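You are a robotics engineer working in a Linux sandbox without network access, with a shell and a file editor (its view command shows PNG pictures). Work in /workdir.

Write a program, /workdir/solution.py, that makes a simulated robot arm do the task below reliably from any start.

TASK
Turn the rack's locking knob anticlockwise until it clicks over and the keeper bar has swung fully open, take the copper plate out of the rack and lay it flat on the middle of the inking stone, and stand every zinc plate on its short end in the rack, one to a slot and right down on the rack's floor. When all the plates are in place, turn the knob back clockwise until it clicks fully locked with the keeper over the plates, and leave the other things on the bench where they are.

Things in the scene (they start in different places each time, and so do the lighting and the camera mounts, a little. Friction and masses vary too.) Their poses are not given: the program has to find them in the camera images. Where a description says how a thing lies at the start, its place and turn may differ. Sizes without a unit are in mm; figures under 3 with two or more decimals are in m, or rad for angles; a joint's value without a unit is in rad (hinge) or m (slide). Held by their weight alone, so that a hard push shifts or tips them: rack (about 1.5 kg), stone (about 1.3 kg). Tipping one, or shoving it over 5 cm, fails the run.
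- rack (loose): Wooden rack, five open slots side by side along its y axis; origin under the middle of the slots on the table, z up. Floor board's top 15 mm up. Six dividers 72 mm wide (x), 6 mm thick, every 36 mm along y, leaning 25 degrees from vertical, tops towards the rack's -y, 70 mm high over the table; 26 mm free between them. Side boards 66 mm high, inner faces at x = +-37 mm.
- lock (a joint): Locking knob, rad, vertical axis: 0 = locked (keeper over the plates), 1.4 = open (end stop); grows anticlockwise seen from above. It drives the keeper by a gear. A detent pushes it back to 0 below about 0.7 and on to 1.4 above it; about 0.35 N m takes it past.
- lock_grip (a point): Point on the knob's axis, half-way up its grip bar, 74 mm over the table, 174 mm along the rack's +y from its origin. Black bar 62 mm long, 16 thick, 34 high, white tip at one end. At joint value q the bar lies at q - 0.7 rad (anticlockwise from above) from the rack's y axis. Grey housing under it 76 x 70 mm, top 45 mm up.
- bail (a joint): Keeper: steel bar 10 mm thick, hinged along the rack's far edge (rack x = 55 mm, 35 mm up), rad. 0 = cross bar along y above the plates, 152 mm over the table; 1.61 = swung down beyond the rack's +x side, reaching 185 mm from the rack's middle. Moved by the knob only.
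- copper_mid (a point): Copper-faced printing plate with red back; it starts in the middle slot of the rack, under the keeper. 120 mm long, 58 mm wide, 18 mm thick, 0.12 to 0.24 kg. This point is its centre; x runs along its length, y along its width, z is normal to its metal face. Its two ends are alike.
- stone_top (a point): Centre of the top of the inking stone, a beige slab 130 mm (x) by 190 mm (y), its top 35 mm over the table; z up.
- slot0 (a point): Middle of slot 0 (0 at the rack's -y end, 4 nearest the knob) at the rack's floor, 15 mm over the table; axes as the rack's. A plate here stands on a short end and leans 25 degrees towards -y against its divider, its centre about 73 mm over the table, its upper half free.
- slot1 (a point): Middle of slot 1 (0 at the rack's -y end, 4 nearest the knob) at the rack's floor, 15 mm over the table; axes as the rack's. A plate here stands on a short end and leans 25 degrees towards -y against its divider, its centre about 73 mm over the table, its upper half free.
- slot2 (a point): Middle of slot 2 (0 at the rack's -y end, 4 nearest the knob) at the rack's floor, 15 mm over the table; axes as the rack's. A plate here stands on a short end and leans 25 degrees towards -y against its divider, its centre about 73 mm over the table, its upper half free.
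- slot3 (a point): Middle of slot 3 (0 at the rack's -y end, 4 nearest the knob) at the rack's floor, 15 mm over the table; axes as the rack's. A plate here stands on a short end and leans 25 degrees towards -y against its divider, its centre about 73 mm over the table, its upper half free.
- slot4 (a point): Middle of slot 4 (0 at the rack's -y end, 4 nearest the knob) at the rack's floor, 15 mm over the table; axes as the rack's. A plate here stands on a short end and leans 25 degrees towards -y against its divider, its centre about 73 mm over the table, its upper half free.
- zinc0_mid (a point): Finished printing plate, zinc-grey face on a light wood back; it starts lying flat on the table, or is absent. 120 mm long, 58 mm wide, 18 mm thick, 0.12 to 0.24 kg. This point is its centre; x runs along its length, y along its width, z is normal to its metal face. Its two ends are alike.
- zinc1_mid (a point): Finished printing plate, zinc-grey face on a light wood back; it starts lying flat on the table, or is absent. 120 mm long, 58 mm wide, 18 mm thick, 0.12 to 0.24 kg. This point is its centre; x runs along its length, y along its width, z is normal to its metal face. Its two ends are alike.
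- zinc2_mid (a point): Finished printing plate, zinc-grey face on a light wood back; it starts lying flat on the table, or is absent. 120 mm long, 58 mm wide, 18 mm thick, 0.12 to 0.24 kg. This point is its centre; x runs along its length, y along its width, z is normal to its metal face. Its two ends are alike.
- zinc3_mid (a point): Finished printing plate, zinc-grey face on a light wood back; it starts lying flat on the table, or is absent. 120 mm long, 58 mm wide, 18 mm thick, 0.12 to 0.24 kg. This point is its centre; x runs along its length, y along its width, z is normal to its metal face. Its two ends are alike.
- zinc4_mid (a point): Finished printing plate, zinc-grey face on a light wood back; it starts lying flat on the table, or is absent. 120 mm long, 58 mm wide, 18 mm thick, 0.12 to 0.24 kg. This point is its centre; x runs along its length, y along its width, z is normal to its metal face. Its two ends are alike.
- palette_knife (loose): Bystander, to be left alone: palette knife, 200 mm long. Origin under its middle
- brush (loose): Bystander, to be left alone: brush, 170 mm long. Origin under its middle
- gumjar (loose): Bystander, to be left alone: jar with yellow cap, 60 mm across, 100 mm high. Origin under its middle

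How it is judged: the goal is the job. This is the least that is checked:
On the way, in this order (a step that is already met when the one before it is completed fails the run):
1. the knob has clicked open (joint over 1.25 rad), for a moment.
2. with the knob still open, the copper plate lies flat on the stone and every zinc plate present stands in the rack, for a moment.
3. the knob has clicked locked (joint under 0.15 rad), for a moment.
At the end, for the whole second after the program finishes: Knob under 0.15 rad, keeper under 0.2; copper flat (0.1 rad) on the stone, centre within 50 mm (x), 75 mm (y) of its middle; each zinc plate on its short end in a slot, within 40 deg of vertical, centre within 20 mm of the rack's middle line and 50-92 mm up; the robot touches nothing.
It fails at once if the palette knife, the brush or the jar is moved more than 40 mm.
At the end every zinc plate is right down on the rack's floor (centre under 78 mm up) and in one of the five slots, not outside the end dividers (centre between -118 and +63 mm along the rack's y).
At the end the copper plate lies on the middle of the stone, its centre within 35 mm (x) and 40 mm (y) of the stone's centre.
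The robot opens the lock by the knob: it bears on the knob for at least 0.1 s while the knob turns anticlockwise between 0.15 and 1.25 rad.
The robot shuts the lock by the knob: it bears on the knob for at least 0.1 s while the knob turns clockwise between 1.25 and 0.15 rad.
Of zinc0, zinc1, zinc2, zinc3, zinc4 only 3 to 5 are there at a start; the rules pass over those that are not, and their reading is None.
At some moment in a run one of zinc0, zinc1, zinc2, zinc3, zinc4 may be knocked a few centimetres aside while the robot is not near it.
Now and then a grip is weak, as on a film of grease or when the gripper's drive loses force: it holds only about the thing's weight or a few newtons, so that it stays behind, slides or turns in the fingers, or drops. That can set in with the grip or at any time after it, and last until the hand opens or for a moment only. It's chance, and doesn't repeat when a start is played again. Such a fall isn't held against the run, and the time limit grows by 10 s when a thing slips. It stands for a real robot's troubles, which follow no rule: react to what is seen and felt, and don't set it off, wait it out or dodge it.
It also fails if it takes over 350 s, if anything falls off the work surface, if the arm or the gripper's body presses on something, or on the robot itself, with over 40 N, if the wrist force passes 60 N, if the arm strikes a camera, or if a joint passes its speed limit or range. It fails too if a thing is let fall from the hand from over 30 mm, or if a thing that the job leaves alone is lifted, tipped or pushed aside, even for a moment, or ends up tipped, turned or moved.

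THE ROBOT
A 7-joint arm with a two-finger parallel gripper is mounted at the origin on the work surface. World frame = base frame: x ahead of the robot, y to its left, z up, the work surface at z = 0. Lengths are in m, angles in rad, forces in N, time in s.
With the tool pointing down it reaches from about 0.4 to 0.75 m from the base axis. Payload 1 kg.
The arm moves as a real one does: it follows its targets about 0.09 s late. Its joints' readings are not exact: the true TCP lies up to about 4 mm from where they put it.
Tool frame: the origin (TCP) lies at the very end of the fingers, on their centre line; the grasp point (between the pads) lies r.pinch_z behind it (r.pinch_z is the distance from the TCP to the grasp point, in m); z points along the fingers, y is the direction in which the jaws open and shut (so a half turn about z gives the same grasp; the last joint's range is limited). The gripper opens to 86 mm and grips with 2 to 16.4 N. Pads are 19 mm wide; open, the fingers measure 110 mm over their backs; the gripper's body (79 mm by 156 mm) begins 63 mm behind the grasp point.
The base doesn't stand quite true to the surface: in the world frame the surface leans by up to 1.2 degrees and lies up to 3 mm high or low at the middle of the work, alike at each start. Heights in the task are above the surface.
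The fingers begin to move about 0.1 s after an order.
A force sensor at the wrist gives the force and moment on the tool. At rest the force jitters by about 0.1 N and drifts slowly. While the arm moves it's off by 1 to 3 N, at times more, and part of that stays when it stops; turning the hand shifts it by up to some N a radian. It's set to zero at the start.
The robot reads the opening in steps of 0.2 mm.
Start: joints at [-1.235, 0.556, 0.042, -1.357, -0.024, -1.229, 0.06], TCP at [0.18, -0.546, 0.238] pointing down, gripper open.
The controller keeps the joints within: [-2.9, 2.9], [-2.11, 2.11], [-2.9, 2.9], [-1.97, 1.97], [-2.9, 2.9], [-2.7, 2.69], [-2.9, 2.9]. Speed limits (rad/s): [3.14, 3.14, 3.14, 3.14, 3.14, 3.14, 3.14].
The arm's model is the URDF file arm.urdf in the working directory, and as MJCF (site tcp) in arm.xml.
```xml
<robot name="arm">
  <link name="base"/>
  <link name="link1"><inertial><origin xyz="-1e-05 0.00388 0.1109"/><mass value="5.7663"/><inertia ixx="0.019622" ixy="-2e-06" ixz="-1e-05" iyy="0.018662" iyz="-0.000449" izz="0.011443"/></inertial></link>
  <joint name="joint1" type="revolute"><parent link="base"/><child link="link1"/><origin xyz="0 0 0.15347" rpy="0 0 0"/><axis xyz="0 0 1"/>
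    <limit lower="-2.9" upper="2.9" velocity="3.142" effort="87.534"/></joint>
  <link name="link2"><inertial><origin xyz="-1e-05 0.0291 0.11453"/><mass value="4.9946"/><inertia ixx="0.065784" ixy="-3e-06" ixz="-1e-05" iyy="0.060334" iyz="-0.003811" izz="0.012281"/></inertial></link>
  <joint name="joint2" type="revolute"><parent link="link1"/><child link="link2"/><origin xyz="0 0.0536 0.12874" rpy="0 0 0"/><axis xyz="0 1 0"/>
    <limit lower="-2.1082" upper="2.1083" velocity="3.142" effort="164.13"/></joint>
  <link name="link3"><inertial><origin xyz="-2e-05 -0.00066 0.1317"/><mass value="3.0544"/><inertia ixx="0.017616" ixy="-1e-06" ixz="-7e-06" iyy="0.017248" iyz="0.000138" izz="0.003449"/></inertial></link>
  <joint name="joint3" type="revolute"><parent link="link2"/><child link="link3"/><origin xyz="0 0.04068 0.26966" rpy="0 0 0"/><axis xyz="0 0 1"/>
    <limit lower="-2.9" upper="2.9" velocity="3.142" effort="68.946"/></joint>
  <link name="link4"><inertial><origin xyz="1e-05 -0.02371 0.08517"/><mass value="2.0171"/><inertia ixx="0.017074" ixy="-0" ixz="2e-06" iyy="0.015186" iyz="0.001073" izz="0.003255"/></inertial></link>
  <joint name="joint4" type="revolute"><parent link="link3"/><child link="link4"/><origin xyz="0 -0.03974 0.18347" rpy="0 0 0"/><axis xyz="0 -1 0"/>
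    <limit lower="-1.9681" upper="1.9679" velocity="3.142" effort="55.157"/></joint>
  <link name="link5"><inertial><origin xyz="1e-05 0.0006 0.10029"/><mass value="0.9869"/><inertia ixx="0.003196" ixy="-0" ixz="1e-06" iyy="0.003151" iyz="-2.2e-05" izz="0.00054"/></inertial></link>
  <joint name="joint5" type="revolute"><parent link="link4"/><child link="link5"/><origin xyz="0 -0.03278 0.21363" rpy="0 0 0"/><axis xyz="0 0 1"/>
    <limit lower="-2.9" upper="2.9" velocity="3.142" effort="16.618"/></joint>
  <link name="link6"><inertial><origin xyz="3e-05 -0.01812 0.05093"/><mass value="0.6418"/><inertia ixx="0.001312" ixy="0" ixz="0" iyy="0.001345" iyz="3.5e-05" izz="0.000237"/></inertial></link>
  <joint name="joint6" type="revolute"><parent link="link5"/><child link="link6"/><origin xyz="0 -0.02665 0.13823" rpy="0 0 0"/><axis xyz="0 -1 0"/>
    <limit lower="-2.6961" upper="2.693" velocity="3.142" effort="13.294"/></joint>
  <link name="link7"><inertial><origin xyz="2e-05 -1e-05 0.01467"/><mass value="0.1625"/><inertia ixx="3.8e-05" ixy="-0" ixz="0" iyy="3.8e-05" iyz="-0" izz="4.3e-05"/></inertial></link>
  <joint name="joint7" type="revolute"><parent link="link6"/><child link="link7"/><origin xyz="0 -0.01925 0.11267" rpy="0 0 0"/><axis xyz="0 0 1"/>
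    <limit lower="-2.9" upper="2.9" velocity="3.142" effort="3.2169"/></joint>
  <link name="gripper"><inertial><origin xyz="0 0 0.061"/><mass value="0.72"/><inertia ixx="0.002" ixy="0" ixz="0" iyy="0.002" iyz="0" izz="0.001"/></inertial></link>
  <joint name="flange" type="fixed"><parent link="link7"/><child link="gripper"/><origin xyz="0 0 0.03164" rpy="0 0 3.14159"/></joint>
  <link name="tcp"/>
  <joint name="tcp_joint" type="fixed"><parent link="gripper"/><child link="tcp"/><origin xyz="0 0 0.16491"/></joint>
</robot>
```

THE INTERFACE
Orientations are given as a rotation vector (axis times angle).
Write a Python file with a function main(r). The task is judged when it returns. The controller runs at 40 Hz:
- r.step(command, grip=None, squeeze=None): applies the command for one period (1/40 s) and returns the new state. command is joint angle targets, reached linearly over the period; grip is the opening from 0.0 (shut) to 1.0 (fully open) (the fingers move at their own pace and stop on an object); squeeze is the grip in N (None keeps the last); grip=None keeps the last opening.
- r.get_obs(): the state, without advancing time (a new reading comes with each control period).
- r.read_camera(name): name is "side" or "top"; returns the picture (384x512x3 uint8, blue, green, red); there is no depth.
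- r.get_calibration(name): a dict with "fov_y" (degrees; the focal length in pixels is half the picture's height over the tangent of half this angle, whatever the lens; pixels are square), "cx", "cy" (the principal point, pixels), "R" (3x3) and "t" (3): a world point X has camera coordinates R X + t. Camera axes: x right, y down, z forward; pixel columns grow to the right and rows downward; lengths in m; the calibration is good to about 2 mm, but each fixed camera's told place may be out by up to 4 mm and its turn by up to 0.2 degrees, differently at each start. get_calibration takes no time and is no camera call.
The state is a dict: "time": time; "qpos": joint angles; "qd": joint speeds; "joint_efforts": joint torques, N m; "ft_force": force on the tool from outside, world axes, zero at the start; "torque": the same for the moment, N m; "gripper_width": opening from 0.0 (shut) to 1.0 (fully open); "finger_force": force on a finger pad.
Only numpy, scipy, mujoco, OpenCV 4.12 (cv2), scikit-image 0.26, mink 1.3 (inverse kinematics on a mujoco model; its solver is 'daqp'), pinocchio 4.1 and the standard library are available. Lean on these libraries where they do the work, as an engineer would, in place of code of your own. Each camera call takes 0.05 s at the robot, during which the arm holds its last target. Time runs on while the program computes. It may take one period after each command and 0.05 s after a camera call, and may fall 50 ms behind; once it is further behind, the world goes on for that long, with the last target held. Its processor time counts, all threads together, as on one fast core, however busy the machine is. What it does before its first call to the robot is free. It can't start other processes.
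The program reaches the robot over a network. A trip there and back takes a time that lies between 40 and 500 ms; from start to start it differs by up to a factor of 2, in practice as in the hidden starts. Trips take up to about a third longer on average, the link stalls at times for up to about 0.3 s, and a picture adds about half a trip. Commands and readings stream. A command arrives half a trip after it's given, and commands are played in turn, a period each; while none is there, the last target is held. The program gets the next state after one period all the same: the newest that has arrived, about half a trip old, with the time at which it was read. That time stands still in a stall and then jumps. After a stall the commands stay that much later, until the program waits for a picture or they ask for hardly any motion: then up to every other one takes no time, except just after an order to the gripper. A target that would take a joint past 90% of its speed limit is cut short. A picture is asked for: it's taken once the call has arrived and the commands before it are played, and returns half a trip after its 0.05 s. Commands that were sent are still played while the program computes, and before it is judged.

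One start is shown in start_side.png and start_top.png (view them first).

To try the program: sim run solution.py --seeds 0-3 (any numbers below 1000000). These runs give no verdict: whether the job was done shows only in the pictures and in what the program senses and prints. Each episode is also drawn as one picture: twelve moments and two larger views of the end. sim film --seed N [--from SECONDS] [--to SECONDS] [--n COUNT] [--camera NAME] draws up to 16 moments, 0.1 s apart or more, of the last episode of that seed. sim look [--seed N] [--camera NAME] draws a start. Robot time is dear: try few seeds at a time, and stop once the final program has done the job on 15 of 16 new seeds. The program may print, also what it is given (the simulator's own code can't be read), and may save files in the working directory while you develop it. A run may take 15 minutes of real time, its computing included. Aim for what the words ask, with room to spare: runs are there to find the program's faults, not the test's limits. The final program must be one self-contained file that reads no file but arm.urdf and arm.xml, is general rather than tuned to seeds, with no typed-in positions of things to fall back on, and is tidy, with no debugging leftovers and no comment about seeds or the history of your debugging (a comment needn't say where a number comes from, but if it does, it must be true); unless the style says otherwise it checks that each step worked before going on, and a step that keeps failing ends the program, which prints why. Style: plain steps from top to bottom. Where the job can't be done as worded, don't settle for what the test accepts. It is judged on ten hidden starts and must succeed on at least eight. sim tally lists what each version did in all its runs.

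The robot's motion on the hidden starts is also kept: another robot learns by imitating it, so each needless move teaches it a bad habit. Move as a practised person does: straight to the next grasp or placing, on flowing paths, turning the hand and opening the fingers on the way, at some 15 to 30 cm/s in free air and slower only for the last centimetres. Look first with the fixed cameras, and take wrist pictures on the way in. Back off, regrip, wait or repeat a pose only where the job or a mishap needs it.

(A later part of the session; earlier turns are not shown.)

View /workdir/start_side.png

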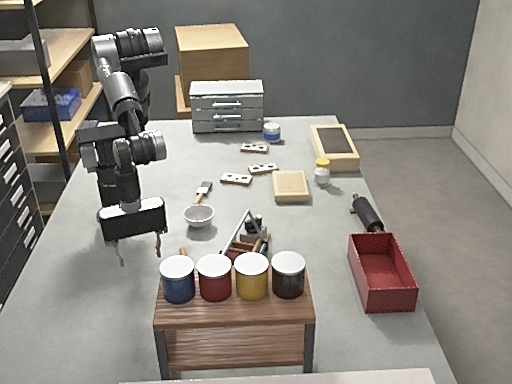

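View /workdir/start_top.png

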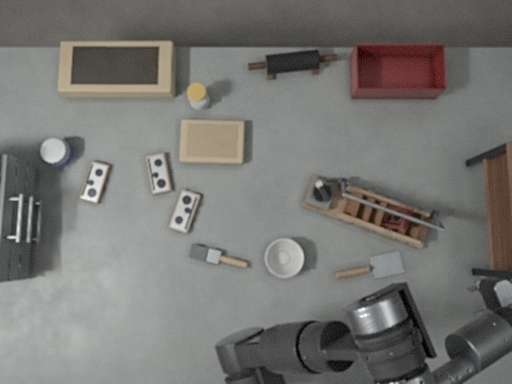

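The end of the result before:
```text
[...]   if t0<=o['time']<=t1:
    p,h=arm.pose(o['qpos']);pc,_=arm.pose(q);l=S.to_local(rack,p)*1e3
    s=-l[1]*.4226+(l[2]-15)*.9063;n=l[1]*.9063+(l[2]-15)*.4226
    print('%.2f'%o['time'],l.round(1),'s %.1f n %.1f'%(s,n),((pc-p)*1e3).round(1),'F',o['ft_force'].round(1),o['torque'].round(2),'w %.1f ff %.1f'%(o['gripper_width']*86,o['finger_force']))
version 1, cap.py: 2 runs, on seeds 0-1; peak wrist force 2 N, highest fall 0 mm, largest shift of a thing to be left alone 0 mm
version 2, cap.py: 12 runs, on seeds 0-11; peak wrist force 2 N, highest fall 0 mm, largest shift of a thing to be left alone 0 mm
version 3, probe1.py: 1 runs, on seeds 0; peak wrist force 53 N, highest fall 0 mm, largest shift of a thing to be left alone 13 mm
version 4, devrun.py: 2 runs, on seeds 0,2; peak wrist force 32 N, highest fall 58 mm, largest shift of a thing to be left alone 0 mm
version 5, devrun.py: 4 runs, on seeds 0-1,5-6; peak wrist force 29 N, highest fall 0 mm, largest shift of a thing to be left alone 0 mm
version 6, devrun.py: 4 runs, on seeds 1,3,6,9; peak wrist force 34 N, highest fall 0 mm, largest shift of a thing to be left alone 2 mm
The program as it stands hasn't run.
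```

```bash
cd /workdir && cat -n solution.py | sed -n 520,860p
```

```bash
cd /workdir && cat -n solution.py | sed -n '860,$p'; tail -120 d/all.log | sed 's/np.float64//g'
```

```text
   520	            slope = (corners[i + 1] - corners[i]) / leg
   521	            start, end = corners[i] + cut[i] * slope, corners[i + 1] - cut[i + 1] * slope
   522	            count = 2 + int(min(40, (leg - cut[i] - cut[i + 1]) / 0.003))
   523	            path += list(np.linspace(start, end, count + 1)[1:])
   524	            heading += [i] * count
   525	            if cut[i + 1] > 0:
   526	                leave = corners[i + 1] + cut[i + 1] * (corners[i + 2] - corners[i + 1]) / legs[i + 1]
   527	                t = np.linspace(0, 1, 17)[1:, None]
   528	                path += list((1 - t) ** 2 * end + 2 * t * (1 - t) * corners[i + 1] + t ** 2 * leave)
   529	                heading += [i] * 8 + [i + 1] * 8
   530	        return np.array(path), np.array(heading)
   531	
   532	    def trajectory(self, ways):
   533	        """Joint targets, one per period, within the speeds and the acceleration; and their ways."""
   534	        ways = self.arched(ways)
   535	        path, heading = self.rounded_path(ways)
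   536	        lengths, points = self.lengths(path)
   537	        tangents = np.c_[np.diff(points, axis=0), 0.5 * self.TURN_LENGTH * np.diff(path, axis=0)] / lengths[:, None]
   538	        bend = np.linalg.norm(np.diff(tangents, axis=0), axis=1) / np.maximum((lengths[1:] + lengths[:-1]) / 2, 0.002)
   539	        speed = np.array([ways[i].speed for i in heading])
   540	        speed[1:-1] = np.minimum(np.minimum(speed[1:-1], speed[2:]), np.sqrt(1.5 * self.ACCELERATION / (bend + 1e-6)))
   541	        speed[[0, -1]] = 0
   542	        for i, length in enumerate(lengths):
   543	            speed[i + 1] = min(speed[i + 1], np.sqrt(speed[i] ** 2 + 2 * self.ACCELERATION * length))
   544	        for i, length in reversed(list(enumerate(lengths))):
   545	            speed[i] = min(speed[i], np.sqrt(speed[i + 1] ** 2 + 2 * self.ACCELERATION * length))
   546	        times = np.r_[0, np.cumsum(2 * lengths / (speed[1:] + speed[:-1]))]
   547	        ticks = np.arange(-PERIOD, times[-1] + 3 * PERIOD, PERIOD)
   548	        targets = np.array([np.interp(ticks, times, joint) for joint in path.T]).T
   549	        return (uniform_filter1d(targets, 5, axis=0, mode="nearest"),
   550	                [ways[i] for i in heading[np.searchsorted(times[:-1], ticks)]])
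   551	
   552	    def step(self):
   553	        self.state = self.robot.step(self.q, grip=self.gap / JAW_SPAN, squeeze=SQUEEZE)
   554	        self.forces.append(self.state["ft_force"])
   555	
   556	    def width(self):
   557	        return self.state["gripper_width"] * JAW_SPAN
   558	
   559	    def force_rise(self):
   560	        """The change of force over the last half second; the sensor's slow drift drops out."""
   561	        if len(self.forces) < self.forces.maxlen:
   562	            return np.zeros(3)
   563	        forces = np.array(self.forces)
   564	        return forces[-2:].mean(0) - np.median(forces[:8], axis=0)
   565	
   566	    def move(self, ways, holding=False, bump=15.0):
   567	        """Follow solved ways. Returns "done", or why it stopped: "touch", "bump", "slip" or "lost"."""
   568	        if not ways:
   569	            raise Failure("the next move is out of the arm's reach")
   570	        targets, heading = self.trajectory(ways)
   571	        linger = 16 if holding and ways[-1].feel is not None else 0  # for the readings, which come late
   572	        self.forces.clear()
   573	        for i in [*range(len(targets)), *[len(targets) - 1] * linger]:
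   574	            pace, self.q = targets[i] - self.q, targets[i]
   575	            self.gap = self.gap if heading[i].gap is None else heading[i].gap
   576	            self.step()
   577	            self.faltered |= self.state["finger_force"] < 0.82 * SQUEEZE
   578	            lost = self.width() < PLATE_WIDTH - 0.012
   579	            if holding and (lost or (self.faltered and heading[i].transit)):
   580	                for self.q in self.q + np.cumsum(np.linspace(1, 0, 10))[:, None] * pace:
   581	                    self.step()
   582	                return "lost" if lost else "slip"
   583	            reached = np.abs(targets[:i + 1] - self.state["qpos"]).sum(1).argmin()
   584	            feel, rise = heading[reached].feel, self.force_rise()
   585	            touched = feel is not None and rise @ feel > 4.5
   586	            if touched or np.linalg.norm(rise) > bump:
   587	                back = self.state["qpos"]
   588	                for self.q in np.linspace(self.q, back, 4 + int(np.abs(back - self.q).max() / 0.03))[1:]:
   589	                    self.step()
   590	                return "touch" if touched else "bump"
   591	        return "done"
   592	
   593	    def set_jaws(self, gap):
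   594	        """Order the jaws to this gap and stay until they move."""
   595	        self.gap = gap
   596	        for _ in range(5):
   597	            self.step()
   598	
   599	    def grips(self, thickness):
   600	        """Shut the jaws and tell whether they stop on something this thick."""
   601	        self.gap = 0.0
   602	        widths = deque(maxlen=3)
   603	        for _ in range(60):
   604	            self.step()
   605	            widths.append(self.width())
   606	            stopped = len(widths) == 3 and np.ptp(widths) < 0.0005
   607	            if stopped and (self.state["finger_force"] > 0.9 * SQUEEZE or widths[-1] < 0.003):
   608	                break
   609	        self.faltered = False
   610	        return abs(self.width() - thickness) < 0.005
   611	
   612	    def spheres(self):
   613	        """Spheres that cover the arm and the gripper."""
   614	        point, hand = self.pose()
   615	        links, elbow_axis = self.data.xpos, self.data.xmat[4].reshape(3, 3)[:, 1]
   616	        body = point - 0.095 * hand[:, 2]
   617	        limbs = [(links[i], links[i + 1], radius) for i, radius in enumerate((0.1, 0.075, 0.07, 0.06, 0.055, 0.06), 1)]
   618	        limbs += [(links[4] - 0.03 * elbow_axis, links[4] + 0.075 * elbow_axis, 0.068), (links[7], body, 0.06),
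   619	                  (body - 0.055 * hand[:, 1], body + 0.055 * hand[:, 1], 0.045),
   620	                  (point - 0.04 * hand[:, 1], point + 0.04 * hand[:, 1], 0.02)]
   621	        return [(centre, radius) for start, end, radius in limbs for centre in np.linspace(start, end, 8)]
   622	
   623	    def look(self):
   624	        view = View(self.robot.read_camera("top"), self.robot.get_calibration("top"), self.spheres())
   625	        return view.correct(self.camera_error)
   626	
   627	
   628	# ---------------------------------------------------------------- holds and paths
   629	
   630	GRIP_RISE = 0.0085   # grasp point over a plate's mid-plane, so that the fingertips clear the bench
   631	SEAT = 0.066         # a seated plate's centre, along the slot from the middle of its floor
   632	SEAT_SIDE = -0.0043  # and across the slot, as it leans on its divider
   633	WIDE_GAP, NARROW_GAP = 0.082, 0.072
   634	
   635	# The grasp point lies `reach` from the plate's centre towards one end, and the hand leans that
   636	# way by `tilt`; `flip` picks one of its two half turns.
   637	Grip = namedtuple("Grip", "tilt flip reach")
   638	END_GRIPS = [Grip(np.radians(tilt), flip, reach)
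   639	             for reach in (0.023, 0.032) for flip in (1, -1) for tilt in (40, 32, 48, 24, 56, 16)]
   640	MIDDLE_GRIPS = [Grip(np.radians(tilt), flip, reach)
   641	                for reach in (0.0, 0.025) for flip in (1, -1) for tilt in (15, 0, 30, 45)]
   642	
   643	
   644	def hold(grip, centre, along, normal):
   645	    """Grasp point and hand axes for a plate with this centre, held end and upper side."""
   646	    z = -np.cos(grip.tilt) * normal - np.sin(grip.tilt) * along
   647	    x = grip.flip * (np.cos(grip.tilt) * along - np.sin(grip.tilt) * normal)
   648	    return centre + grip.reach * along + GRIP_RISE * normal, np.c_[x, np.cross(z, x), z]
   649	
   650	
   651	def hold_lying(grip, pose, base, slope=(0.0, 0.0), end=1):
   652	    """Hold on a lying plate, by the end at its +x or -x."""
   653	    along, normal = (axes(pose[2]) @ v / np.linalg.norm(v) for v in ([end, 0, end * slope[0]], [-slope[0], -slope[1], 1]))
   654	    return hold(grip, to_world(pose, [0, 0, base + PLATE_THICK / 2]), along, normal)
   655	
   656	
   657	def hold_in_slot(grip, rack, slot, raised=0.0, side=SEAT_SIDE):
   658	    floor, out, across = slot_frame(rack, slot)
   659	    return hold(grip, floor + (SEAT + raised) * out + side * across, out, across)
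   660	
   661	
   662	def hold_knob(rack, knob, tilt):
   663	    """Hold on the knob's bar, towards its white tip so that the gripper's body clears the keeper."""
   664	    bar, up = axes(rack[2]) @ bar_direction(knob), axes(rack[2])[:, 2]
   665	    z, x = -np.cos(tilt) * up - np.sin(tilt) * bar, np.sin(tilt) * up - np.cos(tilt) * bar
   666	    return to_world(rack, [0, KNOB_Y, 0.078]) + 0.015 * bar, np.c_[x, np.cross(z, x), z]
   667	
   668	
   669	def hand_down(yaw):
   670	    """Axes of a hand that points down with its x at this yaw."""
   671	    return axes(yaw) * [1, -1, -1]
   672	
   673	
   674	def hand_outline(gap):
   675	    """Points in the hand's frame on the fingers, the body, the bracket on its -x side and the wrist."""
   676	    fingers = [(x, side * (gap / 2 + y), z) for side in (-1, 1) for x in (-0.0095, 0.0095)
   677	               for y, z in ((0, 0.0115), (0.007, 0.0115), (0, -0.01), (0.009, -0.01), (0.012, -0.04))]
   678	    body = product((-0.022, 0.022), np.linspace(-0.078, 0.078, 7), (-0.063, -0.1, -0.135))
   679	    bracket = product((-0.057, -0.04), (-0.025, 0, 0.025), (-0.066, -0.095))
   680	    wrist = product((-0.035, 0.035), (-0.035, 0.035), (-0.18, -0.24))
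   681	    return np.array([*fingers, *body, *bracket, *wrist])
   682	
   683	
   684	HAND_OUTLINE = {gap: hand_outline(gap) for gap in (WIDE_GAP, NARROW_GAP)}
   685	
   686	
   687	def descent(point, hand, gap):
   688	    """From a hover straight down round a lying plate, slowly once the fingers could touch it."""
   689	    return [Way(at_height(point, max(0.15, point[2] + 0.09)), hand, blend=0.08, gap=gap),
   690	            Way(point + 0.02 * UP, hand), Way(point, hand, 0.04, feel=UP)]
   691	
   692	
   693	def insertion(grip, rack, slot, room):
   694	    """Into a slot from `room` to one side, over the nearer divider and then down along the farther one."""
   695	    point, hand = hold_in_slot(grip, rack, slot, 0.068, room)
   696	    out = slot_frame(rack, slot)[1]
   697	    return [Way(point + (0.055 * UP if room > 0 else 0.08 * out), hand, blend=0.05 if room > 0 else 0.015, transit=True),
   698	            Way(point, hand, 0.15, 0.006), Way(*hold_in_slot(grip, rack, slot, 0.051, min(room, -0.003)), 0.05, 0.006, feel=out),
   699	            Way(*hold_in_slot(grip, rack, slot, 0.009, -0.002), 0.08, feel=out),
   700	            Way(*hold_in_slot(grip, rack, slot, -0.016, -0.002), TOUCH_SPEED, feel=out)]
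   701	
   702	
   703	def laying(point, hand):
   704	    """From a hover straight down until a held plate lies on its support."""
   705	    return [Way(point + 0.13 * UP, hand, blend=0.08, transit=True), Way(point + 0.05 * UP, hand),
   706	            Way(point + 0.009 * UP, hand, 0.15), Way(point - 0.014 * UP, hand, TOUCH_SPEED, feel=UP)]
   707	
   708	
   709	def trailing(point, hand, along):
   710	    """Down and backwards along an arc, which lays a plate flat however it has turned in the fingers."""
   711	    return [Way(at_height(point - 0.07 * along, 0.19), hand, blend=0.06), Way(point - 0.07 * along + 0.1 * UP, hand, blend=0.02),
   712	            Way(point - 0.025 * along + 0.065 * UP, hand, 0.1, 0.02), Way(point - 0.005 * along + 0.035 * UP, hand, 0.08, 0.015),
   713	            Way(point + 0.012 * UP, hand, 0.05), Way(point - 0.014 * UP, hand, TOUCH_SPEED, feel=UP)]
   714	
   715	
   716	def rising(arm, height, blend):
   717	    """Straight up to this height, or as near to it as the arm reaches."""
   718	    point, hand = arm.pose()
   719	    for share in (1.0, 0.75, 0.5):
   720	        ways = arm.route([Way(point + share * max(height - point[2], 0.01) * UP, hand, blend=blend)], arm.q)
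   721	        if ways:
   722	            return ways
   723	    return []
   724	
   725	
   726	def withdrawal(arm):
   727	    """Up over everything but the shut keeper, from the rack first backing out along the fingers."""
   728	    point, hand = arm.pose()
   729	    if point[2] > 0.14:
   730	        return []
   731	    clear = point - 0.04 * hand[:, 2]
   732	    ways = [Way(clear, hand, blend=0.03), Way(at_height(clear, max(clear[2] + 0.03, 0.16)), hand, blend=0.08)]
   733	    return (point[2] > 0.07 and arm.route(ways, arm.q)) or rising(arm, 0.16, 0.07)
   734	
   735	
   736	# ---------------------------------------------------------------- what is where
   737	
   738	class Bench:
   739	    """Where everything was last seen."""
   740	
   741	    def __init__(self, view):
   742	        self.first_view, self.rack_view = view, None
   743	        self.rack = find_rack(view)
   744	        self.stone = find_stone(view)
   745	        self.plates = [Plate(pose, False) for pose, _, _ in find_faces(view, [1.0])]
   746	        self.bystanders = find_bystanders(view, [Box(shifted(self.rack, 0.005, 0.02), (0.12, 0.42), 0.07)]
   747	                                          + [plate_box(plate) for plate in self.plates])
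   748	        self.in_sight = list(self.plates)
   749	        self.zinc_count = len(self.plates)
   750	        self.copper_slot = 2
   751	        self.filled = {}  # slot: the side of its zinc plate that faces the knob
   752	        self.fumbles = 0
   753	        if not 3 <= self.zinc_count <= SLOTS:
   754	            raise Failure(f"{self.zinc_count} zinc plates are to be seen instead of three to five")
   755	
   756	    def correct(self, error):
   757	        """Move everything from where the camera showed it to where the arm finds it."""
   758	        self.first_view.correct(error)
   759	        self.rack, self.stone = self.rack - error, self.stone - error
   760	        self.plates = [plate._replace(pose=plate.pose - error) for plate in self.plates]
   761	        self.bystanders = [box._replace(pose=box.pose - error) for box in self.bystanders]
   762	
   763	    def obstacles(self, but=None):
   764	        racked = [Box(shifted(self.rack, 0, (slot - 2) * SLOT_PITCH - 0.052), (0.07, 0.035), 0.132) for slot in self.filled]
   765	        return (self.bystanders + rack_boxes(self.rack) + racked + [Box(self.stone, STONE_SIZE, STONE_HEIGHT)]
   766	                + [plate_box(plate) for plate in self.plates if plate is not but])
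   767	
   768	    def loose(self, copper):
   769	        return [plate for plate in self.plates if plate.copper == copper]
   770	
   771	    def expected(self, copper):
   772	        """How many plates of this kind are out of the rack."""
   773	        return int(self.copper_slot is None) if copper else self.zinc_count - len(self.filled)
   774	
   775	    def missing(self):
   776	        return any(len(self.loose(copper)) < self.expected(copper) for copper in (True, False))
   777	
   778	    def lies_flat(self, plate):
   779	        return (plate.side != "edge" and np.abs(plate.slope).max() < 0.03
   780	                and min(abs(plate.base - height) for height in (0, STONE_HEIGHT)) < 0.002)
   781	
   782	    def copper_in_place(self):
   783	        return any(self.lies_flat(plate) and plate.base > 0 and apart(plate.pose, self.stone) < 0.022 for plate in self.loose(True))
   784	
   785	    def forget(self, plate):
   786	        self.plates = [other for other in self.plates if apart(other.pose, plate.pose) > 0.02]
   787	
   788	    def place(self, view, pose, length, width, side):
   789	        """The plate seen like this: as remembered if it has not moved, else resting on what is under it."""
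   790	        copper = view.sample(view.red, to_world(pose, footprint(0.6 * length, 0.5 * width, PLATE_THICK))).mean()
   791	        copper = bool(copper > (0.2 if side == "face" else 0.42))
   792	        if side == "back" and (width < 0.046 or length < 0.07):
   793	            return Plate(view.along_ray(pose, PLATE_THICK, 0.035), copper, "edge")
   794	        for old in self.plates:
   795	            seen = view.along_ray(pose, PLATE_THICK, old.base + PLATE_THICK)
   796	            if old.side == side and apart(seen, old.pose) < 0.005 and abs(np.sin(seen[2] - old.pose[2])) < 0.1:
   797	                return old._replace(pose=np.array([*seen[:2], old.pose[2] + wrap(2 * (seen[2] - old.pose[2])) / 2]))
   798	        supports = self.bystanders + rack_boxes(self.rack) + [Box(self.stone, STONE_SIZE, STONE_HEIGHT)]
   799	        if self.missing():  # a plate that fell may lie on another; one that was knocked has only moved
   800	            supports += [plate_box(plate) for plate in self.plates]
   801	        base = 0.0
   802	        for _ in range(2):
   803	            seen = view.along_ray(pose, PLATE_THICK, base + PLATE_THICK)
   804	            base, slope = resting_plane(seen, min(length, PLATE_LENGTH), supports)
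   805	        if base < 0.002 and length < 0.1:
   806	            base = np.sqrt(PLATE_LENGTH ** 2 - length ** 2) / 2
   807	        return Plate(view.along_ray(pose, PLATE_THICK, base + PLATE_THICK), copper, side, base, slope)
   808	
   809	    def note(self, view, thorough=False):
   810	        """Bring the rack, its slots and the loose plates up to date with this view."""
   811	        outline = to_world(self.rack, np.vstack([probe.points for probe in KNOB_END + SIDE_BOARDS]))
   812	        rack_in_sight = not view.hidden(outline).any()
   813	        if self.filled and self.filled[max(self.filled)] == "face" and shows_zinc(view, self.rack, max(self.filled)) is False:
   814	            del self.filled[max(self.filled)]
   815	        seen = [self.place(view, *face, "face") for face in find_faces(view, [1.0, 0.86, 0.72] if thorough else [1.0])]
   816	        if thorough or any(plate.side != "face" for plate in self.plates):
   817	            known = [Box(view.along_ray(plate.pose, plate.base, 0.0), (PLATE_LENGTH, PLATE_WIDTH), 0) for plate in seen]
   818	            backs = find_backs(view, self.first_view, self.rack_view if thorough and rack_in_sight else None, known, self.rack)
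   819	            for blob in sorted(backs, key=lambda blob: -blob[1] * blob[2]):
   820	                plate = self.place(view, *blob, "back")
   821	                if sum(other.copper == plate.copper for other in seen) < self.expected(plate.copper):
   822	                    seen.append(plate)
   823	        remembered, self.plates, self.in_sight = self.plates, list(seen), seen
   824	        for old in remembered:
   825	            points = to_world(old.pose, footprint(0.1, 0.04, old.base + 0.005))
   826	            covered = view.hidden(points).any() or clearance(points, [plate_box(plate) for plate in seen]).min() < 0
   827	            if (covered and len(self.loose(old.copper)) < self.expected(old.copper)
   828	                    and all(apart(old.pose, new.pose) > 0.012 for new in seen)):
   829	                self.plates.append(old)
   830	        if rack_in_sight and not thorough and not self.missing():
   831	            self.rack = refine(view, self.rack, SIDE_BOARDS + KNOB_END + [white_tip(OPEN)])
   832	            self.rack_view = view if self.copper_slot is None else None
   833	
   834	    def note_slots(self, view):
   835	        """Find a missing plate that has dropped into a slot, or stayed in one."""
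   836	        for slot in range(max(self.filled, default=-1) + 1, SLOTS):
   837	            if len(self.loose(False)) < self.expected(False) and shows_zinc(view, self.rack, slot):
   838	                self.filled[slot] = "face"
   839	        if len(self.loose(True)) < self.expected(True):
   840	            redness = [slot_colour(view, self.rack, slot, view.red) or 0.0 for slot in range(SLOTS)]
   841	            if max(redness) > 0.42:
   842	                self.copper_slot = int(np.argmax(redness))
   843	
   844	    def keeper_is(self, view, knob):
   845	        swung_out = np.ptp(keeper_profile(view, self.rack, OPEN) - keeper_profile(self.first_view, self.rack, OPEN)) > 0.14
   846	        return swung_out if knob == OPEN else not swung_out and np.ptp(keeper_profile(view, self.rack, LOCKED)) > 0.1
   847	
   848	
   849	# ---------------------------------------------------------------- picking and setting down
   850	
   851	def plan_pick(arm, bench, plates, grips, onward):
   852	    """The best grasp on one of the plates: clear of its neighbours, with little turning, and such that
   853	    `onward(grip)` finds a way on. Returns the plate, the grip, the descent and that way on."""
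   854	    options = []
   855	    for plate in plates:
   856	        boxes = [box for box in bench.obstacles(plate) if apart(box.pose, plate.pose) < 0.42]
   857	        choices = list(product((1, -1), grips, HAND_OUTLINE))
   858	        holds = [hold_lying(grip, plate.pose, plate.base, plate.slope, end) for end, grip, _ in choices]
   859	        rooms = clearance(np.array([point + HAND_OUTLINE[choice[2]] @ hand.T for choice, (point, hand) in zip(choices, holds)]), boxes)
   860	        unseen = all(plate is not other for other in bench.in_sight)
```

```text
   860	        unseen = all(plate is not other for other in bench.in_sight)
   861	        for (end, grip, gap), (point, hand), room in zip(choices, holds, rooms.min(1)):
   862	            turn = abs(wrap(plate.pose[2] + end * np.pi / 2))
   863	            cost = (0.3 * turn + 2 * (turn > 2.3) + abs(grip.tilt - grips[0].tilt) + 0.6 * (grip.flip < 0)
   864	                    + 0.5 * (grip.reach != grips[0].reach) + 0.6 * (gap < WIDE_GAP) + 3 * unseen
   865	                    + 120 * max(0, 0.012 - room) + 300 * max(0, 0.003 - room))
   866	            options.append((cost, plate, grip, descent(point, hand, gap)))
   867	    for _, plate, grip, ways in sorted(options, key=lambda option: option[0]):
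   868	        down = arm.route(ways)
   869	        way_on = down and onward(grip)
   870	        if way_on:
   871	            return plate, grip, down, way_on
   872	    return None
   873	
   874	
   875	def grasp(arm, bench, plate, down):
   876	    """Go down round the plate and shut the jaws; tells whether it is held."""
   877	    arm.move(withdrawal(arm) + down)
   878	    if np.linalg.norm(arm.pose()[0] - down[-1].point) < 0.007:
   879	        arm.set_jaws(0.0)
   880	        bench.note(arm.look())
   881	        if arm.grips(PLATE_WIDTH):
   882	            bench.forget(plate)
   883	            return True
   884	        arm.set_jaws(down[0].gap)
   885	    print("The fingers missed a plate.")
   886	    bench.forget(plate)
   887	    return False
   888	
   889	
   890	def let_go(arm, bench, plate=None):
   891	    """Open the jaws and look over the bench meanwhile; `plate` is what should now lie there."""
   892	    arm.set_jaws(0.078)
   893	    bench.plates += [plate] if plate else []
   894	    bench.note(arm.look())
   895	
   896	
   897	def trail_to_free_spot(arm, bench, grip):
   898	    """Ways that lay a held plate on the nearest roomy part of the bench."""
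   899	    here = arm.pose()[0]
   900	    spots = np.mgrid[0.36:0.72:0.03, -0.12:0.46:0.03].reshape(2, -1).T
   901	    options = []
   902	    for yaw in np.radians([-90, -45, -135]):
   903	        point, hand = hold_lying(grip, np.array([0, 0, yaw]), 0.0)
   904	        needed = np.vstack([footprint(0.17, 0.11, 0.0) @ axes(yaw).T, point + HAND_OUTLINE[WIDE_GAP][::2] @ hand.T,
   905	                            footprint(0.31, 0.09, 0.06) @ axes(yaw).T])
   906	        room = clearance(np.array([at_height(spot, 0.0) for spot in spots])[:, None] + needed, bench.obstacles()).min(1)
   907	        options += [(apart(spot, here) + 0.1 * abs(yaw + np.pi / 2) + 30 * max(0, 0.015 - free), np.array([*spot, yaw]))
   908	                    for spot, free in zip(spots, room)]
   909	    for _, pose in sorted(options, key=lambda option: option[0])[:40]:
   910	        ways = arm.route(trailing(*hold_lying(grip, pose, 0.0), axes(pose[2])[:, 0]))
   911	        if ways:
   912	            return ways
   913	    return []
   914	
   915	
   916	def lay_down(arm, ways):
   917	    """Lay down a plate that sits askew in the fingers, and open them."""
   918	    outcome = arm.move(rising(arm, 0.19, 0.08) + ways, holding=True)
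   919	    if outcome == "bump" and arm.pose()[0][2] > ways[1].point[2]:
   920	        outcome = arm.move(rising(arm, 0.26, 0.05) + ways, holding=True)
   921	    if outcome == "bump" and arm.pose()[0][2] > ways[1].point[2]:
   922	        raise Failure("the way to lay a plate down is blocked")
   923	    arm.set_jaws(WIDE_GAP)
   924	
   925	
   926	def search(arm, bench):
   927	    """Swing the arm to one side of where it is, then to the other, until every plate is accounted for."""
   928	    point = arm.pose()[0]
   929	    bearing = np.arctan2(point[1], point[0])
   930	    sides = [max(bearing - 0.85, -1.1), min(bearing + 0.85, 0.85), -1.1]
   931	    for side in sides if bearing > -0.15 else [sides[1], sides[2], 0.85]:
   932	        aside = Way(np.array([0.5 * np.cos(side), 0.5 * np.sin(side), 0.22]), hand_down(side / 2 - np.pi / 2), gap=WIDE_GAP)
   933	        arm.move(withdrawal(arm) + arm.route([aside]))
   934	        view = arm.look()
   935	        bench.note_slots(view)
   936	        bench.note(view, thorough=True)
   937	        if not bench.missing():
   938	            return
   939	    raise Failure("a plate is nowhere to be seen")
   940	
   941	
   942	# ---------------------------------------------------------------- the steps
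   943	
   944	def plan_turn(arm, rack, start, end):
   945	    """Ways to the knob and round with it. Near the base the hand leans outwards to spare the elbow."""
   946	    plans = []
   947	    for tilts in np.radians([(5, 5), (8, -4), (12, -12), (18, -18)]):
   948	        holds = [hold_knob(rack, knob, np.interp(knob, [LOCKED, OPEN], tilts)) for knob in np.linspace(start, end, 9)]
   949	        point, hand = holds[0]
   950	        ways = arm.route([Way(at_height(point, 0.21 if start == LOCKED else 0.16), hand, blend=0.06, gap=0.05),
   951	                          Way(point + 0.028 * UP, hand), Way(point, hand, 0.06, feel=UP),
   952	                          *(Way(*turned, 0.22, 0.02) for turned in holds[1:])])
   953	        if ways:
   954	            plans.append((max(abs(way.q[2]) for way in ways), ways))
   955	            if plans[-1][0] < 0.35:
   956	                break
   957	    if not plans:
   958	        raise Failure("the knob is out of reach")
   959	    ways = min(plans, key=lambda plan: plan[0])[1]
   960	    return ways[:3], ways[3:]
   961	
   962	
   963	def turn_knob(arm, bench, start, end, go_on=lambda: True):
   964	    """Grasp the knob, turn it and let go, unless `go_on()` objects once the fingers are round it.
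   965	
   966	    Returns the view that shows the keeper in its new place, or None after an objection; and how far
   967	    the hand stood off its path before and after the turn, or None if it did not hold throughout.
   968	    """
   969	    for attempt in range(4):
   970	        reach, turn = plan_turn(arm, bench.rack, start, end)
   971	        if arm.move(withdrawal(arm) + reach) == "done":
   972	            arm.set_jaws(0.0)
   973	            if not go_on():
   974	                arm.set_jaws(0.045)
   975	                return None, None
   976	            if arm.grips(KNOB_BAR):
   977	                before = arm.pose(arm.state["qpos"])[0] - reach[-1].point
   978	                held = arm.move(turn, bump=35.0) == "done" and not arm.faltered and attempt == 0
   979	                arm.set_jaws(0.045)
   980	                view = arm.look()
   981	                if bench.keeper_is(view, end):
   982	                    after = arm.pose(arm.robot.get_obs()["qpos"])[0] - turn[-1].point
   983	                    return view, (before, after) if held else None
   984	        print("The knob has not clicked over.")
   985	        arm.set_jaws(0.05)
   986	        arm.move(rising(arm, 0.21, 0.0))
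   987	        view = arm.look()
   988	        if bench.keeper_is(view, end):
   989	            return view, None
   990	        bench.rack = bench.rack + rack_shift(bench, view)
   991	    raise Failure("the knob will not click over")
   992	
   993	
   994	def rack_shift(bench, view):
   995	    """How far the rack has moved from its known pose, going by the end that a hand on the knob leaves in sight."""
   996	    probes = SIDE_BOARDS + SLOT_END
   997	    return refine(view, bench.rack, probes) - bench.rack
   998	
   999	
  1000	def open_lock(arm, bench):
  1001	    """Open the lock. The turn drags the knob onto the hand's axis, which shows the camera's error."""
  1002	    first_fit = rack_shift(bench, bench.first_view)
  1003	    view, offsets = turn_knob(arm, bench, LOCKED, OPEN)
  1004	    knob = to_world(bench.rack, [0, KNOB_Y, 0])
  1005	    bench.rack = bench.rack + rack_shift(bench, view) - first_fit
  1006	    if offsets is not None:
  1007	        # The jaws centre the bar only across itself; the error along it turns with the hand.
  1008	        old_bar, new_bar = (axes(bench.rack[2]) @ bar_direction(angle) for angle in (LOCKED, OPEN))
  1009	        drag = to_world(bench.rack, [0, KNOB_Y, 0]) - knob - offsets[1] + (offsets[0] @ old_bar) * new_bar
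  1010	        error = np.linalg.solve(np.eye(3) - np.outer(new_bar, old_bar), drag)
  1011	        arm.camera_error = np.clip(error, -0.007, 0.007) * [1, 1, 0]
  1012	        bench.correct(arm.camera_error)
  1013	
  1014	
  1015	def plan_stone(arm, bench, grip, needed):
  1016	    """A pose on the middle of the stone with this much room round the hand, and the ways to lay the copper there."""
  1017	    others = [box for box in bench.bystanders if box.height > STONE_HEIGHT] + rack_boxes(bench.rack)
  1018	    for swing in (0, -0.35, 0.35, -0.7, 0.7, -1.05, 1.05):
  1019	        pose = np.array([*bench.stone[:2], bench.stone[2] - np.pi / 2 + swing])
  1020	        point, hand = hold_lying(grip, pose, STONE_HEIGHT)
  1021	        ways = clearance(point + HAND_OUTLINE[WIDE_GAP] @ hand.T, others).min() > needed and arm.route(laying(point, hand))
  1022	        if ways:
  1023	            return pose, ways
  1024	    return None
  1025	
  1026	
  1027	def carry_to_stone(arm, bench, grip, lift, pose, ways):
  1028	    """Lay the held copper plate on the stone; tells whether that went as planned."""
  1029	    outcome = arm.move(lift + ways, holding=True)
  1030	    point, hand = hold_lying(grip, pose, STONE_HEIGHT)
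  1031	    if outcome in ("touch", "done") and np.linalg.norm(arm.pose()[0] - point) < 0.015:
  1032	        let_go(arm, bench, Plate(pose, True, "face", STONE_HEIGHT))
  1033	        return True
  1034	    print("The copper plate slipped.")
  1035	    if outcome != "lost":
  1036	        lay_down(arm, arm.route(trailing(point, hand, axes(pose[2])[:, 0])) or trail_to_free_spot(arm, bench, grip))
  1037	    return False
  1038	
  1039	
  1040	def unrack_copper(arm, bench):
  1041	    """Draw the copper plate out of its slot and lay it on the stone."""
  1042	    floor, out, across = slot_frame(bench.rack, bench.copper_slot)
  1043	    settle = Rotation.from_rotvec(np.radians(6) * axes(bench.rack[2])[:, 0])  # its foot slides to the far divider
  1044	    for needed, grip in product((0.018, 0.005), END_GRIPS[:6]):
  1045	        point, hand = hold(grip, floor + SEAT * out - 0.005 * across, settle.apply(out), settle.apply(across))
  1046	        reach = arm.route([Way(point - 0.075 * hand[:, 2], hand, blend=0.04, gap=WIDE_GAP), Way(point - 0.03 * hand[:, 2], hand),
  1047	                           Way(point, hand, 0.06, feel=-hand[:, 2])])
  1048	        pull = reach and arm.route([Way(point + 0.035 * out, hand, 0.12), Way(point + 0.066 * out, hand, 0.15, 0.015),
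  1049	                                    Way(point + 0.066 * out + 0.045 * UP + 0.02 * across, hand, blend=0.04)], reach[-1].q)
  1050	        way_on = pull and plan_stone(arm, bench, grip, needed)
  1051	        if way_on:
  1052	            break
  1053	    else:
  1054	        raise Failure("the copper plate or the stone is out of reach")
  1055	    arm.move(withdrawal(arm) + reach)
  1056	    bench.copper_slot = None
  1057	    if np.linalg.norm(arm.pose()[0] - point) < 0.007 and arm.grips(PLATE_WIDTH):
  1058	        return carry_to_stone(arm, bench, grip, pull, *way_on)
  1059	    print("The fingers missed the copper plate.")
  1060	    arm.set_jaws(WIDE_GAP)
  1061	    return False
  1062	
  1063	
  1064	def fetch_copper(arm, bench):
  1065	    """Bring a copper plate that lies anywhere else to the middle of the stone."""
  1066	    plan = plan_pick(arm, bench, bench.loose(True), MIDDLE_GRIPS, lambda grip: plan_stone(arm, bench, grip, 0.008))
  1067	    if plan is None:
  1068	        raise Failure("the copper plate lies out of reach")
  1069	    plate, grip, down, way_on = plan
  1070	    return grasp(arm, bench, plate, down) and carry_to_stone(arm, bench, grip, rising(arm, 0.165, 0.1), *way_on)
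  1071	
  1072	
  1073	def rack_zinc(arm, bench):
  1074	    """Stand one zinc plate in a slot. Filling from the far end keeps the room over the next slot free."""
  1075	    free = [slot for slot in range(SLOTS) if slot not in bench.filled]
  1076	    ahead = [slot for slot in free if slot > max(bench.filled, default=-1)]
  1077	    slot, room = (ahead[0], 0.012) if ahead else (free[0], -0.001)
  1078	    grips = END_GRIPS if ahead else [grip._replace(tilt=np.radians(56), flip=-1) for grip in END_GRIPS[::12]]
  1079	    plan = plan_pick(arm, bench, bench.loose(False), grips, lambda grip: arm.route(insertion(grip, bench.rack, slot, room)))
  1080	    if plan is None:
  1081	        return shift_plate(arm, bench, bench.loose(False)[0])
  1082	    plate, grip, down, way_on = plan
  1083	    if not grasp(arm, bench, plate, down):
  1084	        return False
  1085	    way_in = arm.route(insertion(grip, bench.rack, slot, room)) or way_on
  1086	    outcome = arm.move(rising(arm, 0.185, 0.1) + way_in, holding=True)
  1087	    _, out, across = slot_frame(bench.rack, slot)
  1088	    seat = hold_in_slot(grip, bench.rack, slot)[0]
  1089	    raised = (arm.pose()[0] - seat) @ out
  1090	    if outcome == "touch" and 0.038 < raised < 0.072 and ahead:
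  1091	        print("A zinc plate caught on a divider.")
  1092	        nudge = (0.009 if raised > 0.054 else -0.005) * across + (raised - 0.062) * (raised > 0.062) * out
  1093	        again = [way._replace(point=way.point + share * nudge) for way, share in zip(way_in[1:], (1, 0.7, 0, 0))]
  1094	        again[0] = again[0]._replace(point=again[0].point + 0.004 * out)
  1095	        outcome = arm.move(arm.route(again, arm.q), holding=True)
  1096	        raised = (arm.pose()[0] - seat) @ out
  1097	    if outcome in ("touch", "done") and raised < 0.014:
  1098	        bench.filled[slot] = plate.side
  1099	        let_go(arm, bench)
  1100	        return True
  1101	    print("A zinc plate slipped." if outcome in ("slip", "lost") else "A zinc plate would not go into its slot.")
  1102	    if outcome in ("touch", "bump") and raised < 0.07:
  1103	        outcome = arm.move(arm.route([Way(*hold_in_slot(grip, bench.rack, slot, 0.1 if ahead else 0.15, room / 2), 0.12)], arm.q), holding=True)
  1104	    if outcome != "lost":
  1105	        lay_down(arm, trail_to_free_spot(arm, bench, grip))
  1106	    return False
  1107	
  1108	
  1109	def shift_plate(arm, bench, plate):
  1110	    """Move a plate that lies tilted, on something, or awkwardly, to a free part of the bench."""
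  1111	    bench.forget(plate)
  1112	    plate = plate._replace(base=max(plate.base - 0.012 * bench.fumbles, 0.0))
  1113	    bench.plates.append(plate)
  1114	    plan = plan_pick(arm, bench, [plate], MIDDLE_GRIPS, lambda grip: True)
  1115	    if plan is None:
  1116	        raise Failure("a plate lies out of reach")
  1117	    _, grip, down, _ = plan
  1118	    if grasp(arm, bench, plate, down):
  1119	        bench.fumbles = 0
  1120	        lay_down(arm, trail_to_free_spot(arm, bench, grip))
  1121	    else:
  1122	        bench.fumbles += 1
  1123	    return False
  1124	
  1125	
  1126	def topple_plate(arm, bench, plate):
  1127	    """Push over a plate that stands on an edge, towards the side with more room."""
  1128	    boxes = bench.obstacles(plate)
  1129	    room = {side: clearance(to_world(plate.pose, footprint(0.13, 0.06, 0.0) + [0, side * 0.045, 0]), boxes).min() for side in (1, -1)}
  1130	    for side, twist, tilt in product(sorted(room, key=room.get, reverse=True), (0, np.pi), (0, 0.4, -0.4)):
  1131	        hand = hand_down(plate.pose[2] + twist) @ Rotation.from_rotvec([0, tilt, 0]).as_matrix()
  1132	        start, end = (to_world(plate.pose, [0, side * y, 0.056]) for y in (-0.04, 0.025))
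  1133	        ways = arm.route([Way(start + 0.09 * UP, hand, blend=0.04, gap=0.0), Way(start, hand, 0.1, feel=UP), Way(end, hand, 0.06)])
  1134	        if ways:
  1135	            arm.move(withdrawal(arm) + ways)
  1136	            bench.forget(plate)
  1137	            return False
  1138	    raise Failure("a plate stands on edge out of reach")
  1139	
  1140	
  1141	def place_plates(arm, bench):
  1142	    """Do the next thing that the plates need until all are in place, looking afresh after any mishap."""
  1143	    for _ in range(bench.zinc_count + 12):
  1144	        stray = next((plate for plate in bench.plates if not bench.lies_flat(plate)), None)
  1145	        if stray and stray.side == "edge":
  1146	            went_well = topple_plate(arm, bench, stray)
  1147	        elif stray:
  1148	            went_well = shift_plate(arm, bench, stray)
  1149	        elif bench.copper_slot is not None:
  1150	            went_well = unrack_copper(arm, bench)
  1151	        elif bench.loose(True) and not bench.copper_in_place():
  1152	            went_well = fetch_copper(arm, bench)
  1153	        elif bench.loose(False) and len(bench.filled) < bench.zinc_count:
  1154	            went_well = rack_zinc(arm, bench)
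  1155	        elif bench.missing():
  1156	            went_well = False
  1157	        else:
  1158	            return
  1159	        if not went_well:
  1160	            search(arm, bench)
  1161	    raise Failure("the plates are not in place after many tries")
  1162	
  1163	
  1164	def shut_lock(arm, bench):
  1165	    """Lock the rack if the plates are seen to be in place; tells whether they were."""
  1166	    def all_in_place():
  1167	        bench.note(arm.look())
  1168	        return len(bench.filled) == bench.zinc_count and bench.copper_in_place()
  1169	
  1170	    view, _ = turn_knob(arm, bench, OPEN, LOCKED, all_in_place)
  1171	    return view is not None
  1172	
  1173	
  1174	def main(r):
  1175	    arm = Arm(r)
  1176	    try:
  1177	        bench = Bench(arm.look())
  1178	        open_lock(arm, bench)
  1179	        for _ in range(3):
  1180	            place_plates(arm, bench)
  1181	            if shut_lock(arm, bench):
  1182	                break
  1183	        else:
  1184	            raise Failure("the plates do not stay in place")
  1185	        arm.move(rising(arm, 0.15, 0.0))
  1186	        print(f"Done: the copper plate is on the stone and {bench.zinc_count} zinc plates are locked in the rack.")
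  1187	    except Failure as why:
  1188	        print(f"Stopped: {why}.")
    81.1   rack_zinc done to end 0.0 
    85.8   lay_down touch to end 15.4 
    88.8   search done to end 0.0 
    88.8   note P([ 0.689 -0.066 -1.564] Zn face 0.000 [0. 0.]) n 2 filled {0: 'face', 1: 'face'} missing False cu None rack [0. 0. 0.]
    88.8 pick P([ 0.689 -0.066 -1.564] Zn face 0.000 [0. 0.]) 32 1 0.023 0.082 room 0.020
    96.9   rack_zinc touch to end 64.3 
    A zinc plate caught on a divider.
    97.5   rack_zinc bump to end 64.2 
    A zinc plate would not go into its slot.
    98.2   rack_zinc done to end 0.0 
    103.0   lay_down touch to end 15.4 
    103.8   search bump to end 557.4 
    103.8   note n 1 filled {0: 'face', 1: 'face'} missing True cu None rack [0. 0. 0.]
    107.3   search done to end 0.0 
    107.3   note P([ 0.689 -0.065 -1.565] Zn face 0.000 [0. 0.]) n 2 filled {0: 'face', 1: 'face'} missing False cu None rack [0. 0. 0.]
    107.3 pick P([ 0.689 -0.065 -1.565] Zn face 0.000 [0. 0.]) 32 1 0.023 0.082 room 0.020
    115.5   rack_zinc touch to end 64.4 
    A zinc plate caught on a divider.
    116.1   rack_zinc bump to end 64.6 
    A zinc plate would not go into its slot.
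    116.8   rack_zinc done to end 0.0 
    121.6   lay_down touch to end 15.7 
    122.4   search bump to end 556.9 
    122.4   note n 1 filled {0: 'face', 1: 'face'} missing True cu None rack [0. 0. 0.]
    125.9   search done to end 0.0 
    125.9   note P([ 0.689 -0.067 -1.565] Zn face 0.000 [0. 0.]) n 2 filled {0: 'face', 1: 'face'} missing False cu None rack [0. 0. 0.]
    125.9 pick P([ 0.689 -0.067 -1.565] Zn face 0.000 [0. 0.]) 32 1 0.023 0.082 room 0.019
    134.4   rack_zinc touch to end 64.1 
    A zinc plate caught on a divider.
    135.0   rack_zinc bump to end 51.1 
    A zinc plate would not go into its slot.
    135.8   rack_zinc done to end 0.0 
    140.7   lay_down touch to end 16.9 
    141.5   search bump to end 559.5 
    141.5   note n 1 filled {0: 'face', 1: 'face'} missing True cu None rack [0. 0. 0.]
    145.1   search done to end 0.0 
    145.1   note P([ 0.689 -0.076 -1.566] Zn face 0.000 [0. 0.]) n 2 filled {0: 'face', 1: 'face', 2: 'face'} missing False cu None rack [0. 0. 0.]
    152.5   main done to end 0.0 
    Done: the copper plate is on the stone and 3 zinc plates are locked in the rack.
seed 3: ran (62.24 s, 1.56 s of it while the program computed)
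  peaks (forces smoothed over 0.04 s; joint_speed as a share of its limit): {'wrist_N': 22.33, 'joint_speed': 0.41}
  printed:
    key 148967
    0.0 start [ 0.4274 -0.3297 -0.1134] [ 0.6762 -0.0637  0.0873] 3
    6.2 opened [-0.0476 -3.0125 -0.    ]
    8.7   unrack_copper done to end 0.0 
    13.3   carry_to_stone touch to end 14.0 
    13.4   note P([ 0.677 -0.056  1.672] Cu face 0.035 [-0. -0.]) n 4 filled {} missing False cu None rack [0. 0. 0.]
    13.4 pick P([ 0.447  0.4   -1.365] Zn face 0.000 [0. 0.]) 40 1 0.023 0.082 room 0.045
    17.7   note n 4 filled {} missing False cu None rack [ 0.0002  0.0019 -0.006 ]
    24.5   rack_zinc touch to end 15.2 
    24.6 pick P([0.643 0.299 2.186] Zn face 0.000 [0. 0.]) 40 1 0.023 0.082 room 0.036
    36.4   rack_zinc touch to end 13.1 
    36.5   note P([ 0.469  0.071 -1.281] Zn face 0.000 [0. 0.]) n 2 filled {0: 'face', 1: 'face'} missing False cu None rack [0. 0. 0.]
    36.5 pick P([ 0.469  0.071 -1.281] Zn face 0.000 [0. 0.]) 40 1 0.023 0.082 room 0.038
    41.8   rack_zinc slip to end 367.7 falter
    A zinc plate slipped.
    45.3   lay_down touch to end 16.9 falter
    46.1   search bump to end 448.9 
    46.1   note P([ 0.481  0.06  -1.559] Zn face 0.000 [0. 0.]) n 2 filled {0: 'face', 1: 'face'} missing False cu None rack [0. 0. 0.]
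    46.1 pick P([ 0.481  0.06  -1.559] Zn face 0.000 [0. 0.]) 40 1 0.023 0.082 room 0.042
    54.2   rack_zinc touch to end 14.2 
    60.7   main done to end 0.0 
    Done: the copper plate is on the stone and 3 zinc plates are locked in the rack.
seed 6: ran (78.75 s, 1.61 s of it while the program computed)
  peaks (forces smoothed over 0.04 s; joint_speed as a share of its limit): {'wrist_N': 17.43, 'joint_speed': 0.45}
  printed:
    key 092064
    0.0 start [ 0.5516 -0.2645  0.0494] [0.6912 0.0363 0.0873] 5
    6.5 opened [-0.5538  1.3128  0.    ]
    9.1   unrack_copper done to end 0.0 
    13.6   carry_to_stone touch to end 12.9 
    13.7 pick P([0.447 0.454 0.874] Zn face 0.000 [0. 0.]) 40 1 0.023 0.082 room 0.040
    26.3   rack_zinc touch to end 20.2 
    26.4   note P([0.507 0.347 0.497] Zn face 0.000 [0. 0.]) n 5 filled {0: 'face'} missing False cu None rack [0. 0. 0.]
    26.4 pick P([ 0.442  0.146 -0.73 ] Zn face 0.000 [0. 0.]) 40 1 0.023 0.082 room 0.041
    36.3   rack_zinc touch to end 15.4 
    36.5 pick P([0.638 0.208 0.478] Zn face 0.000 [0. 0.]) 32 1 0.023 0.082 room 0.014
    46.4   rack_zinc touch to end 19.8 
    46.5 pick P([0.316 0.277 0.432] Zn face 0.000 [0. 0.]) 40 1 0.023 0.082 room 0.014
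    57.5   rack_zinc touch to end 10.6 
    57.7 pick P([0.507 0.347 0.498] Zn face 0.000 [0. 0.]) 24 1 0.023 0.082 room 0.109
    70.3   rack_zinc touch to end 20.9 
    77.2   main done to end 0.0 
    Done: the copper plate is on the stone and 5 zinc plates are locked in the rack.
seed 9: ran (81.23 s, 1.96 s of it while the program computed)
  peaks (forces smoothed over 0.04 s; joint_speed as a share of its limit): {'wrist_N': 15.42, 'joint_speed': 0.55}
  printed:
    key 196405
    0.0 start [ 0.4073 -0.3098 -0.0383] [ 0.6862 -0.0288 -0.1745] 4
    6.3 opened [ 3.5096 -1.7364  0.    ]
    8.8   unrack_copper done to end 0.0 
    13.0   carry_to_stone touch to end 16.7 
    13.2   note P([ 0.685 -0.021  1.375] Cu face 0.035 [-0. -0.]) n 5 filled {} missing False cu None rack [0. 0. 0.]
    13.2 pick P([0.436 0.233 2.506] Zn face 0.000 [0. 0.]) 40 1 0.023 0.082 room 0.058
    22.7   rack_zinc touch to end 14.0 
    22.8 pick P([ 0.512 -0.021 -1.947] Zn face 0.000 [0. 0.]) 32 1 0.023 0.082 room 0.014
    31.5   rack_zinc touch to end 11.0 
    31.6 pick P([0.467 0.363 2.737] Zn face 0.000 [0. 0.]) 40 1 0.023 0.082 room 0.085
    36.5   note P([ 0.619  0.183 -0.029] Zn face 0.000 [0. 0.]) n 3 filled {0: 'face', 1: 'face'} missing False cu None rack [ 0.0002 -0.      0.0072]
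    43.1   rack_zinc touch to end 14.0 
    43.2 pick P([ 0.619  0.183 -0.029] Zn face 0.000 [0. 0.]) 40 1 0.023 0.082 room 0.063
    49.7   rack_zinc lost to end 523.4 falter
    A zinc plate slipped.
    52.9   search done to end 0.0 
    52.9   note P([ 0.615  0.191 -0.024] Zn face 0.000 [0. 0.]) n 2 filled {0: 'face', 1: 'face', 2: 'face'} missing False cu None rack [0. 0. 0.]
    52.9 pick P([ 0.615  0.191 -0.024] Zn face 0.000 [0. 0.]) 40 1 0.023 0.082 room 0.072
    58.9   rack_zinc lost to end 529.1 falter
    A zinc plate slipped.
    62.1   search done to end 0.0 
    62.1   note P([ 0.614  0.197 -0.028] Zn face 0.000 [0. 0.]) n 2 filled {0: 'face', 1: 'face', 2: 'face'} missing False cu None rack [0. 0. 0.]
    62.1 pick P([ 0.614  0.197 -0.028] Zn face 0.000 [0. 0.]) 40 1 0.023 0.082 room 0.078
    73.4   rack_zinc touch to end 16.2 
    79.8   main done to end 0.0 
    Done: the copper plate is on the stone and 4 zinc plates are locked in the rack.
seed 1 drawn, picture: /workdir/pics/film_25_1.png
seed 3 drawn, picture: /workdir/pics/film_25_3.png
seed 6 drawn, picture: /workdir/pics/film_25_6.png
seed 9 drawn, picture: /workdir/pics/film_25_9.png
4 run
```

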